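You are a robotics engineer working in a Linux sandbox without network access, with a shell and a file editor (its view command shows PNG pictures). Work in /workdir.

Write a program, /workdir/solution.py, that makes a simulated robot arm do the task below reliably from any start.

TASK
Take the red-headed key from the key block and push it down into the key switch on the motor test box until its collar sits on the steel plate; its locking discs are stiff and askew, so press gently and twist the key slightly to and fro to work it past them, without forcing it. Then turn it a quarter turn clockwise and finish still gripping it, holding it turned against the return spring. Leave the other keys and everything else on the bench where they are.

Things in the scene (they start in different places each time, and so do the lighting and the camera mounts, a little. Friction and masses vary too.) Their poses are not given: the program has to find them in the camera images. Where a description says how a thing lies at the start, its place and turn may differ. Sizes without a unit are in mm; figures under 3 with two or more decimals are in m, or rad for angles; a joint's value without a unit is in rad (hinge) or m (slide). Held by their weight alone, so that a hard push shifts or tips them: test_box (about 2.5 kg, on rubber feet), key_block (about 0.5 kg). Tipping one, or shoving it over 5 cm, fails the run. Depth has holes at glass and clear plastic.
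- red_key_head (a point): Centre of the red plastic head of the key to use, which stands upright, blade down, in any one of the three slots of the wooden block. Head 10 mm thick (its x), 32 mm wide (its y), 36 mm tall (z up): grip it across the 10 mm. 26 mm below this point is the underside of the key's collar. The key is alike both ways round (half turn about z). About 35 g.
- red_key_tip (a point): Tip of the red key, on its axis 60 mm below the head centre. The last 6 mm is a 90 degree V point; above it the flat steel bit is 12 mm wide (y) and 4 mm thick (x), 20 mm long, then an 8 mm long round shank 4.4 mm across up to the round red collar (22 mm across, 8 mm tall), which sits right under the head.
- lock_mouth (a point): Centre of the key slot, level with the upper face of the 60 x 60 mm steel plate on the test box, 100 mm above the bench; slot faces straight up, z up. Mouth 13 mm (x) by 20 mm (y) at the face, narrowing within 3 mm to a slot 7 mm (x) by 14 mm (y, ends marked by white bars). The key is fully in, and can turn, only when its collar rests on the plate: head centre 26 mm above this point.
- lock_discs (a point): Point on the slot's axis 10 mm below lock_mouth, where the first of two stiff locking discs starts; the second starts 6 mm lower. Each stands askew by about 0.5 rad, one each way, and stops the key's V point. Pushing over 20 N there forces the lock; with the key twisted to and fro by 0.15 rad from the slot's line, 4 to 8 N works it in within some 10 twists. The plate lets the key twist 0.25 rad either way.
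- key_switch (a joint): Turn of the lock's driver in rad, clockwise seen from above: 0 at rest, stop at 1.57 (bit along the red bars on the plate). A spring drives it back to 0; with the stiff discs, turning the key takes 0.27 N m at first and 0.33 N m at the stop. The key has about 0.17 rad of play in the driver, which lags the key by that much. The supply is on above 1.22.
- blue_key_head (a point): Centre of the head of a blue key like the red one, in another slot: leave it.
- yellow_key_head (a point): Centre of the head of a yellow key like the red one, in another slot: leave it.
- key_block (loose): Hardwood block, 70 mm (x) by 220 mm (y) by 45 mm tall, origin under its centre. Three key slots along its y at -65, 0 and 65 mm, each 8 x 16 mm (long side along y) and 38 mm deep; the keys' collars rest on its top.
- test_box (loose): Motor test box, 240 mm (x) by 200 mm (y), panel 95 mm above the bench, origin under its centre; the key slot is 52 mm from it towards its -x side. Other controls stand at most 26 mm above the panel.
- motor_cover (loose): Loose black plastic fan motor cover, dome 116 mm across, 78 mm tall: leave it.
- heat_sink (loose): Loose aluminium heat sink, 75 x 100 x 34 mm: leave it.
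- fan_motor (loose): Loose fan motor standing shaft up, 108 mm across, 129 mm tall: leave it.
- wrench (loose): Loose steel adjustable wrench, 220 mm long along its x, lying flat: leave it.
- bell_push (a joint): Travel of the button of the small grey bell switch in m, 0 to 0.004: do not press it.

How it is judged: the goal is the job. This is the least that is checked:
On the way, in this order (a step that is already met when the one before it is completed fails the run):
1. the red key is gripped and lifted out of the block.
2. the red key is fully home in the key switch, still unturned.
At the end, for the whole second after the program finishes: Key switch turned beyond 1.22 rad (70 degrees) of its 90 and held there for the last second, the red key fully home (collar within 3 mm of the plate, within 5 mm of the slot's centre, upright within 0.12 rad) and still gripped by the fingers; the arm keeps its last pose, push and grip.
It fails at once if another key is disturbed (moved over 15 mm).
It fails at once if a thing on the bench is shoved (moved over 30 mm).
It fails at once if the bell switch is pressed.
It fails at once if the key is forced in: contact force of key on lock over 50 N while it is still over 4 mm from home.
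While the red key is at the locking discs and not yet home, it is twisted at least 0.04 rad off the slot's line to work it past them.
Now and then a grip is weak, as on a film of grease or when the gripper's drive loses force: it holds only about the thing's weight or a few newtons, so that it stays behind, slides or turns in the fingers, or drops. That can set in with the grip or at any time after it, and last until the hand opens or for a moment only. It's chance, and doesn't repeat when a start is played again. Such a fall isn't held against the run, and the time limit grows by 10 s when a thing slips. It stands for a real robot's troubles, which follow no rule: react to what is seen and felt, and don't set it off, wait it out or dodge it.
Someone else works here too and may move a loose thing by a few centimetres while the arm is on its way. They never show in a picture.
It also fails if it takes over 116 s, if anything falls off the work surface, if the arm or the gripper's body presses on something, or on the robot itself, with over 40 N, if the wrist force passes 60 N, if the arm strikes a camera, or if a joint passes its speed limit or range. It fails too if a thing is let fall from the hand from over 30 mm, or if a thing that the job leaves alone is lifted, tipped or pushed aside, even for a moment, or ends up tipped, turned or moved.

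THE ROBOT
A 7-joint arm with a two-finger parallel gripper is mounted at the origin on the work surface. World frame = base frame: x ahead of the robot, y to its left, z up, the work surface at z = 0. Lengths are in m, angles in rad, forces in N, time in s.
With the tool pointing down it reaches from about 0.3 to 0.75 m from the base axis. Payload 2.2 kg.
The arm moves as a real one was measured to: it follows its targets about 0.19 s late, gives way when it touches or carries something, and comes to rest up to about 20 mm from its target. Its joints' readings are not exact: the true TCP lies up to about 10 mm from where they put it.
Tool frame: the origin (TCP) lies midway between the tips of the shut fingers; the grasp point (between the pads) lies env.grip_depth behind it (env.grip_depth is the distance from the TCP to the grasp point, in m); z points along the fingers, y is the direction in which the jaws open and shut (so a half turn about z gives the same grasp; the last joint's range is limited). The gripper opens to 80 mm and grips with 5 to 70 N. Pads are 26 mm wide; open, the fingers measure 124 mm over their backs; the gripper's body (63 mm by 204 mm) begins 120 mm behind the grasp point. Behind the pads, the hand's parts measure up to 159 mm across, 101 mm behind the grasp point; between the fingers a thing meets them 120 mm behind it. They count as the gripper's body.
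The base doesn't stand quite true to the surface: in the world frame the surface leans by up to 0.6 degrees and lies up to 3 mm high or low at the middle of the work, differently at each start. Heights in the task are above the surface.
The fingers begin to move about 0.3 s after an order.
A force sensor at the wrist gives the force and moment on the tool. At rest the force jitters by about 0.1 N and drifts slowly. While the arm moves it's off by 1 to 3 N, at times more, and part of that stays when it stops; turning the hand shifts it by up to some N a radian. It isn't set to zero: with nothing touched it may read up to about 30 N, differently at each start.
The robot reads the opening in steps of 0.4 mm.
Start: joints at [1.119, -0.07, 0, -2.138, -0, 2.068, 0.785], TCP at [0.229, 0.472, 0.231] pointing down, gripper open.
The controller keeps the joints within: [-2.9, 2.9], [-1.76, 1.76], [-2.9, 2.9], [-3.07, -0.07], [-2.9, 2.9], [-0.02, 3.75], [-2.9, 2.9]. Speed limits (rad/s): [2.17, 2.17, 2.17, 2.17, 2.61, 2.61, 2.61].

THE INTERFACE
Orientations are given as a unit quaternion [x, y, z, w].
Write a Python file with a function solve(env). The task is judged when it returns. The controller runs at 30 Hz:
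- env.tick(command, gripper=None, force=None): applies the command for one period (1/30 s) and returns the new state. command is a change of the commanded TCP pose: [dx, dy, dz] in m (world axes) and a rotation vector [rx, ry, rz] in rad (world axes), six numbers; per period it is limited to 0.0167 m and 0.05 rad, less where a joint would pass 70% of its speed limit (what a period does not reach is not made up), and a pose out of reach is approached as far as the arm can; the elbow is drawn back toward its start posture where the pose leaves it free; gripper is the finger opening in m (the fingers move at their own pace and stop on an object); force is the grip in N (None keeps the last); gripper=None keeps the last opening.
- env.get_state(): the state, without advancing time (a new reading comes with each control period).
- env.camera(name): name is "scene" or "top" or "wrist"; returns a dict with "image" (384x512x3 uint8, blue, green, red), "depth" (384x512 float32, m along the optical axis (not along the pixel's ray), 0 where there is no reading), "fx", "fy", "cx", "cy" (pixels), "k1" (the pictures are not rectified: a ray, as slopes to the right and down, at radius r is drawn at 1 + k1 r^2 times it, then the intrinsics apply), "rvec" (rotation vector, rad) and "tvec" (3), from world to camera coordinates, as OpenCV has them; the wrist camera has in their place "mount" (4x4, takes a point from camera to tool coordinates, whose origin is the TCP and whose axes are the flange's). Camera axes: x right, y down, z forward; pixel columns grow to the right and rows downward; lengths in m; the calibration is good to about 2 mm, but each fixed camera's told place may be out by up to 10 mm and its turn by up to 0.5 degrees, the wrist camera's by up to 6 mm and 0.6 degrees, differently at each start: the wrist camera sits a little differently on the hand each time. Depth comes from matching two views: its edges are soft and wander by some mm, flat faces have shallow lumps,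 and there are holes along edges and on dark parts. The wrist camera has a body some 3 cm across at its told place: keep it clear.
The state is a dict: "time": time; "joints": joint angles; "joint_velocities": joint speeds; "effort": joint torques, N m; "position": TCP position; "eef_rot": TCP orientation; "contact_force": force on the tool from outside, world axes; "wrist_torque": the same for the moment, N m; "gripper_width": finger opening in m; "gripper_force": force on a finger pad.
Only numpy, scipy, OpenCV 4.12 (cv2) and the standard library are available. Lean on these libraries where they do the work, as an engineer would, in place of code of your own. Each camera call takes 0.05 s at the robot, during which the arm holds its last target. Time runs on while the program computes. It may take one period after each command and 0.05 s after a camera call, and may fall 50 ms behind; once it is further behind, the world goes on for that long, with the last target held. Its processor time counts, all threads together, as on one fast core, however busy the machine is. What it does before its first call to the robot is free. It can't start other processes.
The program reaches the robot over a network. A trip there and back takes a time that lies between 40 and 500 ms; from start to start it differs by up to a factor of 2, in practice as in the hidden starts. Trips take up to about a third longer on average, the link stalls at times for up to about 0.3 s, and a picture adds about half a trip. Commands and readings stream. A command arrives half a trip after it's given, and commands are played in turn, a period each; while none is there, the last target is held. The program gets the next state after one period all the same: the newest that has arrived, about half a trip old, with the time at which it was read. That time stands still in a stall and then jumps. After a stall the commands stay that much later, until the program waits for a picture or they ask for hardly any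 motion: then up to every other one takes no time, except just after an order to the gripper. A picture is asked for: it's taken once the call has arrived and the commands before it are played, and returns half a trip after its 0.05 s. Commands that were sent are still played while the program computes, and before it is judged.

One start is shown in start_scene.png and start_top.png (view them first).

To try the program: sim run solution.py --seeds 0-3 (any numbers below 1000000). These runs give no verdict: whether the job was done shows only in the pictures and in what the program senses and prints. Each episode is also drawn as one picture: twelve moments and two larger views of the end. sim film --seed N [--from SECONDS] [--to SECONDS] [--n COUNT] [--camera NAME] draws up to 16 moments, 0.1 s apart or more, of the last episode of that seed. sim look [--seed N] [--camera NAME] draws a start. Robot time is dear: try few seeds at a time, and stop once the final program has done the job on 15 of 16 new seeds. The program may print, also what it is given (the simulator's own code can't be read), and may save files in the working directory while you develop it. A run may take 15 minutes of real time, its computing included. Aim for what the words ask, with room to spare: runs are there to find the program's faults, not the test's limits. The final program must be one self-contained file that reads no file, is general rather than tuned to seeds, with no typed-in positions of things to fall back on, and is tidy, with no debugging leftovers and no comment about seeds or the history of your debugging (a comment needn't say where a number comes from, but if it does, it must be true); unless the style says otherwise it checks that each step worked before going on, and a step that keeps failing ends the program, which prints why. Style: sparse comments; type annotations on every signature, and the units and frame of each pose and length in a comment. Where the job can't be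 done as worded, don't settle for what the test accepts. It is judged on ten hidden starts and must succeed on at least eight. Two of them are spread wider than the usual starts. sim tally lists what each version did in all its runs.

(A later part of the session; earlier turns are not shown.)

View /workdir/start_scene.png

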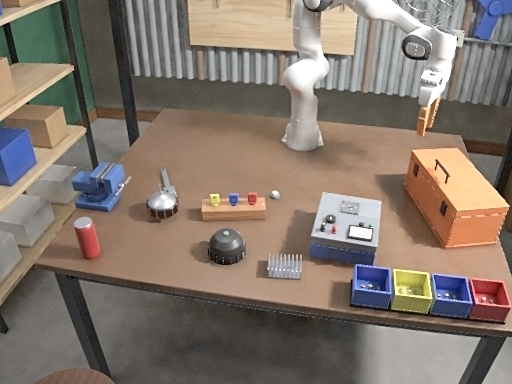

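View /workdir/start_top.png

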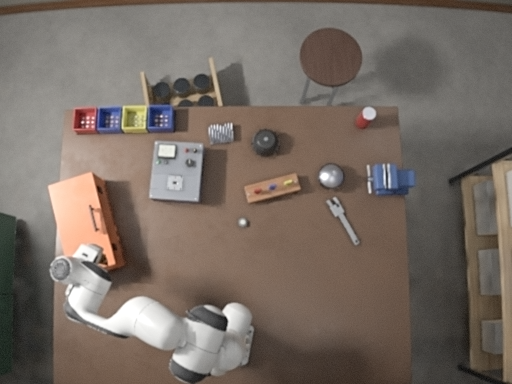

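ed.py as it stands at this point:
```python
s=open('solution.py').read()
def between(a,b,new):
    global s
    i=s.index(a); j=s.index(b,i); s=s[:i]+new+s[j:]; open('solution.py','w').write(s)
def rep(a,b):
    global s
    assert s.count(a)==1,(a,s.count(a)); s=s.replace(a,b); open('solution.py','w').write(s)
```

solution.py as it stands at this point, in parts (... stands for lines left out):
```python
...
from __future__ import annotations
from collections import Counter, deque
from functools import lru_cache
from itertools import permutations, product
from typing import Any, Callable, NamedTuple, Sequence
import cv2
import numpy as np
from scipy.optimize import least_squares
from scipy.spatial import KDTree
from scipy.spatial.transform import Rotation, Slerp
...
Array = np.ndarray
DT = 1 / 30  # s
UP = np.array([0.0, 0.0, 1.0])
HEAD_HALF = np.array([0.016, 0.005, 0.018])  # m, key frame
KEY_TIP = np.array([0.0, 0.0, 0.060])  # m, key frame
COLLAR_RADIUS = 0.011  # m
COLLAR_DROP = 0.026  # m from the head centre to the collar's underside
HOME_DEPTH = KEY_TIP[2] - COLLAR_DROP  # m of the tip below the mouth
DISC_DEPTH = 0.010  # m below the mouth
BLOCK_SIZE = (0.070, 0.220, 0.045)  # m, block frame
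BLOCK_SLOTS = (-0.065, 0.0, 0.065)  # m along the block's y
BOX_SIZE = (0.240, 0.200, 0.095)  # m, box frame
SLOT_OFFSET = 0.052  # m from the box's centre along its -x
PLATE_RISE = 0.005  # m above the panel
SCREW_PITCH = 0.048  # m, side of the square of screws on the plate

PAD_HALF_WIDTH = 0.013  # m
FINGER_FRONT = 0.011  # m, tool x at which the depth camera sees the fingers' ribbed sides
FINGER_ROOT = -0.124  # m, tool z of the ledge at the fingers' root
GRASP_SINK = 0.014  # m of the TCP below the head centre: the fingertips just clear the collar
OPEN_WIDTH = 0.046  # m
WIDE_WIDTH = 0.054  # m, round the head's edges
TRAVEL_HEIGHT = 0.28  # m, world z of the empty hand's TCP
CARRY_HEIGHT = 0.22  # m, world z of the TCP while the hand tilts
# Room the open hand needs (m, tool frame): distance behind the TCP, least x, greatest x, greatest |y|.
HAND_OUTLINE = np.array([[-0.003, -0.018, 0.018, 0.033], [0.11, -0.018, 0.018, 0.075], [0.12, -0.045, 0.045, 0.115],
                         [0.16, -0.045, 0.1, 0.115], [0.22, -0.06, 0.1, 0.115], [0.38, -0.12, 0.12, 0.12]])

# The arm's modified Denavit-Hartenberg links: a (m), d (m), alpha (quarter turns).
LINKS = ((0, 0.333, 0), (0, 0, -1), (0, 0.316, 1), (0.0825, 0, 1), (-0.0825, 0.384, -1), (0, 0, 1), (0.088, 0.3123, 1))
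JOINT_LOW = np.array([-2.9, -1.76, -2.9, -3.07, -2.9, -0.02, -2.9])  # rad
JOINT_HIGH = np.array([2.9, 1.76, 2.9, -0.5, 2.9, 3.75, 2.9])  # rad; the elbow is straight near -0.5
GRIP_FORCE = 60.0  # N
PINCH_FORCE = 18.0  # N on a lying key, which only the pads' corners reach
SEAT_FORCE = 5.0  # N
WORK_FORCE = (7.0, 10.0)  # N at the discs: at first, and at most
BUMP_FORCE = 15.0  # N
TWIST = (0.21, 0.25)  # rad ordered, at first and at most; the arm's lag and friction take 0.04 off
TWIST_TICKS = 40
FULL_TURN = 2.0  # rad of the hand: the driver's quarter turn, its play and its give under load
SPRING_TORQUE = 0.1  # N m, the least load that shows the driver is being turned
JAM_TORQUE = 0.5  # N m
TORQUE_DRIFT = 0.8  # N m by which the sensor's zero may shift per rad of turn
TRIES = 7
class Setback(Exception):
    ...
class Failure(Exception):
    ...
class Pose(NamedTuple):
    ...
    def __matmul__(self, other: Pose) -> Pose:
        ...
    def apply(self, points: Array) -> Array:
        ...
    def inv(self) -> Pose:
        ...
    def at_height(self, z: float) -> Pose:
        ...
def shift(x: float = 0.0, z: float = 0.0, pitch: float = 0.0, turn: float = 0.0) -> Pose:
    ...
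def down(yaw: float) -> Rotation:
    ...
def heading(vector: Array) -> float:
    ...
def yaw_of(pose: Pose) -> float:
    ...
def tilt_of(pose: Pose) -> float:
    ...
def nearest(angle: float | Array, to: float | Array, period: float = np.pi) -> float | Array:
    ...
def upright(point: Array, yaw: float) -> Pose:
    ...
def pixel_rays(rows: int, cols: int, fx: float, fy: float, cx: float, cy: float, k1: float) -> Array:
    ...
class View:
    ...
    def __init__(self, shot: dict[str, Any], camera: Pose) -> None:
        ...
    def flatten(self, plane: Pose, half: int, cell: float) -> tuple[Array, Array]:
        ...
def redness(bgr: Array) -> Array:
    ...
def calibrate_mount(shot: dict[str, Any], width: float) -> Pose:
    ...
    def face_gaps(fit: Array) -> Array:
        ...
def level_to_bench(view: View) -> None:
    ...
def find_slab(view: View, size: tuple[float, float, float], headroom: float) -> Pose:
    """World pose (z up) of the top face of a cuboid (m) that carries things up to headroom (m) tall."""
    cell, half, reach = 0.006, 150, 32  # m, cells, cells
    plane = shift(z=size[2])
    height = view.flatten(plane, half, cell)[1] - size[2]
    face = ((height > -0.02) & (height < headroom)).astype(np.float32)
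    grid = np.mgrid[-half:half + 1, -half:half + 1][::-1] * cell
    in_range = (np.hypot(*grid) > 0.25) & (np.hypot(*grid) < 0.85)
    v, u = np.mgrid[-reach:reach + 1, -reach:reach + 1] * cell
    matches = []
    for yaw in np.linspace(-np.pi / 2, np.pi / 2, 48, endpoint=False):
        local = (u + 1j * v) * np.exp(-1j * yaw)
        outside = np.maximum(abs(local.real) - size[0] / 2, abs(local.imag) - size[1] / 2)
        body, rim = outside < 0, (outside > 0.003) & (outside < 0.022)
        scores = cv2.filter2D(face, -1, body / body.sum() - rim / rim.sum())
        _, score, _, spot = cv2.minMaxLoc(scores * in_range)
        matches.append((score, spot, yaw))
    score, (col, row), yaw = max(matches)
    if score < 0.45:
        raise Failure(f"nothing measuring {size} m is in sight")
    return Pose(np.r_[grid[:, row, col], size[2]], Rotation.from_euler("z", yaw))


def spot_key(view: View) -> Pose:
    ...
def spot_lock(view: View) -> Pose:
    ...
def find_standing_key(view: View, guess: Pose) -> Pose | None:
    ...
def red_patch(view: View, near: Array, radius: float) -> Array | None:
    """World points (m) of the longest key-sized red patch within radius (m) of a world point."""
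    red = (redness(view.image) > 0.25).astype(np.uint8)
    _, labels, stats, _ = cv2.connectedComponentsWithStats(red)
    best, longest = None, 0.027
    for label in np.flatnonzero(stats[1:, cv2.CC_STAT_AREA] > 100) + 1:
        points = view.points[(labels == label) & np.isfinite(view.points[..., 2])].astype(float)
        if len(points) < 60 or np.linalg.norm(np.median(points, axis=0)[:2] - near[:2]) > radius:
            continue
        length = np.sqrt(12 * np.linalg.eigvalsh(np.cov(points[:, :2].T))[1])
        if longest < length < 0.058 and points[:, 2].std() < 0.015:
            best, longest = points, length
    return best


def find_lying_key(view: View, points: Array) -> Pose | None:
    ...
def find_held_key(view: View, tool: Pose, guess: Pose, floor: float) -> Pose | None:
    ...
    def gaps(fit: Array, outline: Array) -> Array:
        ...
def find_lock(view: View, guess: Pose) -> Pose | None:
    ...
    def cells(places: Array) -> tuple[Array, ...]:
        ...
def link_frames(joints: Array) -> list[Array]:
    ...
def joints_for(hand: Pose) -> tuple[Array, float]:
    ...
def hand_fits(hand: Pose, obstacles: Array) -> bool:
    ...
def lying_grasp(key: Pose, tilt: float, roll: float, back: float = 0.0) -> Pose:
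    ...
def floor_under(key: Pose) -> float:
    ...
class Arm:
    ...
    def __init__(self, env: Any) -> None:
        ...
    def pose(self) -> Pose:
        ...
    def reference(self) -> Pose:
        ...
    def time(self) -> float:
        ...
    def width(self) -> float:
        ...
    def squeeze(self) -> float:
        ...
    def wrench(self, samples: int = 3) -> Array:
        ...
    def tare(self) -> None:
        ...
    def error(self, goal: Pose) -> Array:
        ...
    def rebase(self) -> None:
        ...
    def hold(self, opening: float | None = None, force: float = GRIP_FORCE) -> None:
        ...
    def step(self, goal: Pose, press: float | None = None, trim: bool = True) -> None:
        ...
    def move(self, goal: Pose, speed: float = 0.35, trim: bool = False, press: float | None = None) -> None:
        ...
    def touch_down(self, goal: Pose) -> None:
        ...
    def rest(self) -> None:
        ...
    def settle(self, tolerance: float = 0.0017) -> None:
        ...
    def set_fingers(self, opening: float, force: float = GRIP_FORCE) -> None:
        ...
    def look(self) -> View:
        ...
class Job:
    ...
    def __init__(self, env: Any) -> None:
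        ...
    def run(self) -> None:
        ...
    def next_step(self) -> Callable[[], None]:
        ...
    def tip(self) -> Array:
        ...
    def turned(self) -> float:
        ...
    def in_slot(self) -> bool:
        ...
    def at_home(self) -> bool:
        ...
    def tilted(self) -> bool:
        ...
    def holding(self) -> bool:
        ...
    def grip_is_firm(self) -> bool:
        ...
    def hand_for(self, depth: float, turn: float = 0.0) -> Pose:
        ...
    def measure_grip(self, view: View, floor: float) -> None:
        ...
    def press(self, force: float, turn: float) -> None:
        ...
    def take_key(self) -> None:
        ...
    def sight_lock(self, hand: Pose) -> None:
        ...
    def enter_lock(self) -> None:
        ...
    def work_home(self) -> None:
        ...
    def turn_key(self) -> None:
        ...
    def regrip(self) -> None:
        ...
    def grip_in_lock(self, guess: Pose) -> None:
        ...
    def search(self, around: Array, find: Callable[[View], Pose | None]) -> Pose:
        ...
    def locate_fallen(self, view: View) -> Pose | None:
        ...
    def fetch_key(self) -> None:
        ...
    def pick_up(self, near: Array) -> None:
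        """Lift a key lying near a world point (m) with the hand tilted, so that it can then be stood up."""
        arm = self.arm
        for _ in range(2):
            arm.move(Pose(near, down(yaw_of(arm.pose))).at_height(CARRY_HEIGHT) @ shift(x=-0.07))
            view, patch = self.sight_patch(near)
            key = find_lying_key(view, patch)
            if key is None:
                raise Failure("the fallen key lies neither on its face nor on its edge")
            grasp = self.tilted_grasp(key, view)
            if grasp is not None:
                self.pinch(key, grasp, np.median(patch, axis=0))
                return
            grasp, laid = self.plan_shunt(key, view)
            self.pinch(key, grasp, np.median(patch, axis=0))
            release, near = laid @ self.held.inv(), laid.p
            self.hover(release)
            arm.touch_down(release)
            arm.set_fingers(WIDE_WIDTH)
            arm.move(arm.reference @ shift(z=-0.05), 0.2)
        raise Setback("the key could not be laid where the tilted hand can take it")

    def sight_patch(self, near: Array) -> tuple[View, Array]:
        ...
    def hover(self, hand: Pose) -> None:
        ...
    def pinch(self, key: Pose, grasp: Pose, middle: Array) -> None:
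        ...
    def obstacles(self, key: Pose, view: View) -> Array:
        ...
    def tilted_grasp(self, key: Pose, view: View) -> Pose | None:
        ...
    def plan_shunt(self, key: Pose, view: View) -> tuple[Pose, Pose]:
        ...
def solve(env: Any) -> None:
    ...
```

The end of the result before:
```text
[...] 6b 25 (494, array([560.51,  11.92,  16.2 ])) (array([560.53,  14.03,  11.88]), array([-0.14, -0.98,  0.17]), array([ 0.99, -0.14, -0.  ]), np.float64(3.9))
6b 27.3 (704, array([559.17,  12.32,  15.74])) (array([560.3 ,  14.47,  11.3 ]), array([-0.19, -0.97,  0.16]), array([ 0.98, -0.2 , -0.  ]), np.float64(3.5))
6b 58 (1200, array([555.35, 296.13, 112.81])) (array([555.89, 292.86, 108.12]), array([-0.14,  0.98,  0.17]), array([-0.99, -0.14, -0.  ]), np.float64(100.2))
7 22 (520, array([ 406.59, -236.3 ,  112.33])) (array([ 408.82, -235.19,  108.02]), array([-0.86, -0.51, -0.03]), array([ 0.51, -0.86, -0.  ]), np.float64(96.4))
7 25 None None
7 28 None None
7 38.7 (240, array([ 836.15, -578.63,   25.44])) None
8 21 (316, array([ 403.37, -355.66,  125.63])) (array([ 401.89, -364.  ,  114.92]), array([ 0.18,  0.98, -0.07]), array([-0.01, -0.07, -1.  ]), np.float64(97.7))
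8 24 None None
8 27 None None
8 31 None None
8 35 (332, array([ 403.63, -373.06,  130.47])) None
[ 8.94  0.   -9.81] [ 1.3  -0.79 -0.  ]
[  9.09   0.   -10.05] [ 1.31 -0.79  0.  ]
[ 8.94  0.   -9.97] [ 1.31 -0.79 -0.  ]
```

```bash
cd /workdir; python3 - <<'E'
from ed import *
rep("""        if len(points) < 60 or np.linalg.norm(np.median(points, axis=0)[:2] - near[:2]) > radius:
            continue
""","""        if len(points) < 60:
            continue
        place = np.median(points[:, :2], axis=0)
        if np.linalg.norm(place - near[:2]) > radius or np.linalg.norm(place) > REACH:
            continue
""")
rep("(np.hypot(*grid) < 0.85)","(np.hypot(*grid) < REACH)")
rep("TRAVEL_HEIGHT = ","REACH = 0.85  # m from the base axis within which things are looked for\nTRAVEL_HEIGHT = ")
rep("""np.median(patch, axis=0))
                return
""","""np.median(patch, axis=0))
                stood = self.lock @ shift(z=-0.07)
                self.held = max(self.held, self.held @ shift(turn=np.pi), key=lambda h: joints_for(stood @ h.inv())[1])
                return
""")
E
(cat solution.py wrap.txt inj.txt; echo "_MODES={18:'mid',-218:'box',97:'box'}") > dev.py; sim run dev.py --seeds 6-8 | grep -v -e None -e spot_
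```

```text
seed 6: ran (108.91 s, 0.97 s of it while the program computed)
  peaks (forces smoothed over 0.04 s; joint_speed as a share of its limit): {'wrist_N': 10.43, 'joint_speed': 0.71}
  printed:
    7.4    find_standing_key [ 486.7 -219.2   74.5] yaw 1.336 pitch 0.000
    9.3    find_standing_key [ 486.4 -218.4   74.6] yaw 1.333 pitch 0.000
    15.3    find_held_key [ -1.9   0.  -14.7] yaw 0.000 pitch -0.003
    15.3 take_key | tip [-444.5 -144.8   71.9] turn 0.37 F [-1.18  0.16 -0.12  0.11] w 7.8 f 60
    18.6 INJECT 15
    19.9    find_lock [592.7 239.1 104.7] yaw 1.642 pitch 0.000
    19.9 enter_lock | tip [-18.4 -14.  -59.3] turn -0.07 F [-0.34  0.28 -0.04  0.28] w 9.3 f 0
    19.9 enter_lock: the key is not seen in the fingers
    22.0    find_lock [592.7 239.1 104.9] yaw 1.642 pitch 0.000
    22.0    find_held_key [ -3.6   0.  -35.8] yaw 0.000 pitch 0.020
    22.0 enter_lock | tip [-23.7   1.  -60.1] turn -0.01 F [-0.45  0.21  0.18  0.25] w 0.4 f 0
    22.0 enter_lock: the key is not seen in the fingers
    27.0    find_lying_key [560.3  14.4  11.4] yaw -0.180 pitch -0.176
    27.1 plan_shunt | tip [-295.3  -63.5  -70.1] turn 0.12 F [-0.36  0.05  0.23  0.18] w 53.9 f 0
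    34.2 touch [-0.  0. -1.] [ 0.4 -0.6  0.3 -2.7  2.8  0.1] [-0.6  0.   3.2] [ 0.04  0.38 -0.   -2.19  0.01  2.58 -0.58]
    43.3 touch [-0.  0. -1.] [-0.4 -0.   0.4  3.8  4.7 -1. ] [-0.5 -0.2  3. ] [ 0.27  0.32  0.02 -1.98 -0.02  2.31 -0.3 ]
    47.1    find_lying_key [585.  171.8 107.5] yaw -0.185 pitch -0.182
    54.9 touch [-0.15 -0.82 -0.55] [-0.1 -1.7 -0.1 -0.3 -5.1 -3.9] [-0.  -0.2  1.8] [ 0.78  1.06 -0.3  -0.97 -0.44  1.31 -0.04]
    56.9 pick_up | tip [-115.   -16.7  -27.8] turn -1.33 F [ 0.36  0.07 -1.01  0.02] w 29.8 f 18
    56.9 fetch_key | tip [-115.   -16.7  -27.8] turn -1.33 F [ 0.36  0.07 -1.01  0.02] w 29.8 f 18
    61.9    find_lock [594.4 247.  109.5] yaw 1.652 pitch 0.000
    61.9    find_held_key [ 6.5  0.  -4.8] yaw -1.571 pitch -0.750
    73.8 enter_lock | tip [-0.   0.1  0.1] turn -0.01 F [-0.61  0.96  7.09  0.26] w 29.8 f 18
    73.8 enter_lock: the key did not reach the discs
    77.6    find_lock [587.3 246.1 104.8] yaw 1.660 pitch 0.000
    77.6    find_held_key [1.3 0.  0.5] yaw -1.554 pitch -0.673
    82.7 enter_lock | tip [-1.3  0.8 15.8] turn -0.01 F [ 0.45 -0.77  2.1  -0.19] w 29.8 f 18
    90.6    find_standing_key [590.7 245.3 145.4] yaw 1.936 pitch 0.000
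    90.6    find_lock [592.2 240.3 105.1] yaw 1.647 pitch 0.000
    96.3    find_held_key [  3.3   0.  -14.5] yaw 0.000 pitch -0.071
    96.3 grip_in_lock | tip [-0.7 -0.3 20. ] turn -0.29 F [-3.45 -1.38  2.4   0.05] w 7.8 f 60
    96.3 regrip | tip [-0.7 -0.3 20. ] turn -0.29 F [-3.45 -1.38  2.4   0.05] w 7.8 f 60
    101.5    find_held_key [  3.4   0.  -14.4] yaw 0.000 pitch -0.063
    101.5 work_home | tip [ 1.3 -1.2 34.6] turn -0.03 F [-1.9  -0.5   5.72  0.03] w 7.8 f 60
    107.3    find_held_key [  3.3   0.  -14.5] yaw 0.000 pitch -0.072
    107.3 The key is home and held turned 1.99 rad against about 0.39 N m.
    107.3 turn_key | tip [ 0.2 -0.3 33.7] turn 1.99 F [-0.51  0.24  5.82 -0.47] w 7.8 f 60
    logs/r_289025.pkl END dF [-1.3  0.9  5.8] dT [ 0.53  0.58 -0.11] w 0.0078119999999999995 60.01211374998093
seed 7: ran (95.12 s, 0.85 s of it while the program computed)
  peaks (forces smoothed over 0.04 s; joint_speed as a share of its limit): {'wrist_N': 9.83, 'joint_speed': 0.57}
  printed:
    6.8    find_standing_key [524.2  17.5  74.3] yaw 1.682 pitch 0.000
    8.8    find_standing_key [523.3  18.   74.6] yaw 1.659 pitch 0.000
    15.0    find_held_key [ -1.9   0.  -14.3] yaw 0.000 pitch -0.009
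    15.0 take_key | tip [182.6 181.5  72.3] turn 0.11 F [-1.3  -0.47 -0.49  0.06] w 7.8 f 60
    16.8 INJECT 15
    18.6    find_lock [ 383.5 -204.6  102. ] yaw 1.814 pitch 0.000
    18.6    find_held_key [ -3.3   0.  -35.8] yaw 0.000 pitch 0.019
    18.6 enter_lock | tip [-15.3   7.2 -62.7] turn 0.07 F [-0.36  0.11  0.27  0.06] w 0.4 f 0
    18.6 enter_lock: the key is not seen in the fingers
    23.2    find_lying_key [ 404.1 -245.5  105.9] yaw -1.125 pitch -0.897
    31.4 touch [-0.67 -0.32 -0.67] [ -1.6   0.5  -1.   -4.    1.  -10.4] [0.2 0.2 2. ] [-0.11  0.51 -0.15 -1.79 -0.43  1.62  0.24]
    33.3 pick_up | tip [-63.9 -32.1 -17. ] turn -0.21 F [-0.02  0.01 -1.77  0.  ] w 29.8 f 18
    33.3 fetch_key | tip [-63.9 -32.1 -17. ] turn -0.21 F [-0.02  0.01 -1.77  0.  ] w 29.8 f 18
    38.4    find_lock [ 378.4 -159.    97.3] yaw 1.856 pitch 0.000
    38.4    find_held_key [ 5.8  0.  -4.2] yaw -1.571 pitch -0.775
    50.5 enter_lock | tip [ 1.  -0.3 -2.6] turn 0.00 F [ 0.59 -1.58  6.59 -0.48] w 29.8 f 18
    50.5 enter_lock: the key did not reach the discs
    53.2    find_lock [ 380.5 -196.7   98.2] yaw 1.820 pitch 0.000
    53.2    find_held_key [0.2 0.  0.8] yaw -1.685 pitch -0.721
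    59.1 enter_lock | tip [ 0.   2.3 13.6] turn -0.01 F [0.36 0.58 2.14 0.08] w 29.8 f 18
    67.0    find_standing_key [ 377.  -190.4  142.5] yaw 2.141 pitch 0.000
    67.0    find_lock [ 383.4 -203.4  102. ] yaw 1.817 pitch 0.000
    71.5    find_held_key [ 10.4   0.  -12.8] yaw 0.000 pitch -0.205
    71.5 grip_in_lock | tip [-1.9  2.3 18. ] turn -0.31 F [ 0.3   1.36  0.28 -0.01] w 7.8 f 60
    71.5 regrip | tip [-1.9  2.3 18. ] turn -0.31 F [ 0.3   1.36  0.28 -0.01] w 7.8 f 60
    79.6    find_held_key [ 10.1   0.  -13. ] yaw 0.000 pitch -0.199
    79.6 work_home | tip [ 0.  -0.3 35.3] turn -0.03 F [-1.18  0.4   7.22  0.07] w 7.8 f 60
    83.6    find_standing_key [ 383.2 -202.7  126.8] yaw 1.826 pitch 0.000
    83.6    find_lock [ 383.7 -203.1  101.4] yaw 1.831 pitch 0.000
    87.8    find_held_key [  1.1   0.  -14.4] yaw 0.000 pitch 0.019
    87.8 grip_in_lock | tip [ 0.6  1.2 33.3] turn 0.02 F [ 2.18  0.38 -0.94 -0.02] w 7.8 f 60
    87.8 regrip | tip [ 0.6  1.2 33.3] turn 0.02 F [ 2.18  0.38 -0.94 -0.02] w 7.8 f 60
    93.6    find_held_key [  1.2   0.  -14.5] yaw 0.000 pitch 0.013
    93.6 The key is home and held turned 1.99 rad against about 0.32 N m.
    93.6 turn_key | tip [ 0.1  0.1 33.9] turn 1.99 F [1.75 0.79 4.86 0.13] w 7.8 f 60
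    logs/r_752049.pkl END dF [1.4 0.3 5.2] dT [ 0.48 -0.48  0.21] w 0.0078119999999999995 60.02955973148346
seed 8: ran (100.05 s, 0.86 s of it while the program computed)
  peaks (forces smoothed over 0.04 s; joint_speed as a share of its limit): {'wrist_N': 13.67, 'joint_speed': 0.49}; upsets: ['test_box was moved 16 mm at 23.9 s']
  printed:
    6.3    find_standing_key [585.6  95.7  73.6] yaw 1.581 pitch 0.000
    7.9    find_standing_key [584.8  97.3  73.2] yaw 1.551 pitch 0.000
    13.9    find_held_key [ -3.1   0.  -14.2] yaw 0.000 pitch -0.048
    13.9 take_key | tip [396.6 155.5  73.4] turn -0.05 F [-0.04  0.24 -0.36  0.01] w 7.8 f 60
    16.8 INJECT 15
    18.2    find_lock [ 403.  -291.5  104.1] yaw 1.476 pitch 0.000
    18.2    find_held_key [ -3.6   0.  -34.2] yaw 0.000 pitch 0.032
    18.2 enter_lock | tip [-23.3  13.2 -58.7] turn -0.01 F [ 0.26  0.31 -0.23  0.  ] w 0.4 f 0
    18.2 enter_lock: the key is not seen in the fingers
    22.1    find_lying_key [ 401.6 -367.9  114.8] yaw -1.708 pitch 0.137
    30.0 touch [ 0.09  0.64 -0.76] [-0.1  0.1 10.   4.  -1.7  2.8] [-0.5 -0.6  1.7] [-1.12  0.63  0.14 -1.58  0.37  1.65 -1.75]
    32.4 pick_up | tip [-25.4   3.  -42.4] turn -2.94 F [ 0.64 -0.4  -0.4  -0.04] w 7.4 f 18
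    32.4 fetch_key | tip [-25.4   3.  -42.4] turn -2.94 F [ 0.64 -0.4  -0.4  -0.04] w 7.4 f 18
    37.4    find_held_key [26.3  0.  -5.8] yaw -3.142 pitch 0.757
    42.5    find_lock [ 412.1 -280.8  104.4] yaw 1.482 pitch 0.000
    42.5 enter_lock | tip [ -28.4   -0.2 -147. ] turn 3.10 F [-0.17 -0.29  0.11  0.  ] w 7.4 f 18
    42.5 enter_lock: the lock was not where it was expected
    48.4    find_lock [ 405.1 -283.6   99.8] yaw 1.474 pitch 0.000
    48.4    find_held_key [26.4  0.  -5.8] yaw -3.142 pitch 0.752
    50.0    find_held_key [26.3  0.  -5.9] yaw -3.142 pitch 0.757
    55.1    find_lock [ 411.8 -280.6  104.2] yaw 1.479 pitch 0.000
    55.1 enter_lock | tip [ -29.    -0.7 -142.6] turn 3.06 F [-0.28 -0.19 -0.03 -0.  ] w 7.4 f 18
    55.1 enter_lock: the lock was not where it was expected
    60.9    find_held_key [26.3  0.  -5.7] yaw -3.142 pitch 0.746
    65.9    find_lock [ 412.5 -280.8  104.4] yaw 1.487 pitch 0.000
    65.9 enter_lock | tip [ -21.     6.6 -142.9] turn 3.09 F [-0.01  0.09 -0.12  0.  ] w 7.4 f 18
    65.9 enter_lock: the lock was not where it was expected
    70.9    find_lock [ 405.1 -283.8  100.3] yaw 1.482 pitch 0.000
    70.9    find_held_key [26.4  0.  -5.8] yaw -3.142 pitch 0.751
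    72.7    find_held_key [26.2  0.  -5.7] yaw -3.142 pitch 0.750
    77.7    find_lock [ 411.9 -280.7  104.2] yaw 1.479 pitch 0.000
    77.7 enter_lock | tip [ -28.6    1.7 -142.5] turn 3.08 F [-0.28 -0.32 -0.24  0.  ] w 7.4 f 18
    77.7 enter_lock: the lock was not where it was expected
    82.9    find_held_key [26.4  0.  -5.8] yaw -3.142 pitch 0.753
    87.7    find_lock [ 412.6 -280.9  104.5] yaw 1.487 pitch 0.000
    87.7 enter_lock | tip [ -19.5    7.1 -144.4] turn 3.10 F [-0.16 -0.26 -0.21  0.  ] w 7.4 f 18
    87.7 enter_lock: the lock was not where it was expected
    93.7    find_held_key [26.2  0.  -5.8] yaw -3.142 pitch 0.755
    98.5    find_lock [ 412.2 -280.6  104.4] yaw 1.479 pitch 0.000
    98.5 enter_lock | tip [ -21.1    7.7 -143.3] turn 3.09 F [-0.44 -0.38  0.15  0.  ] w 7.4 f 18
    98.5 enter_lock: the lock was not where it was expected
    98.5 Stopped: enter_lock did not get the job on in 7 tries
    logs/r_816920.pkl END dF [-0.  -0.2 -0.4] dT [-0.16 -0.01  0.02] w 0.0074399999999999996 17.73456219525542
seed 6 drawn, picture: /workdir/pics/film_34_6.png
seed 7 drawn, picture: /workdir/pics/film_34_7.png
seed 8 drawn, picture: /workdir/pics/film_34_8.png
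3 run
```

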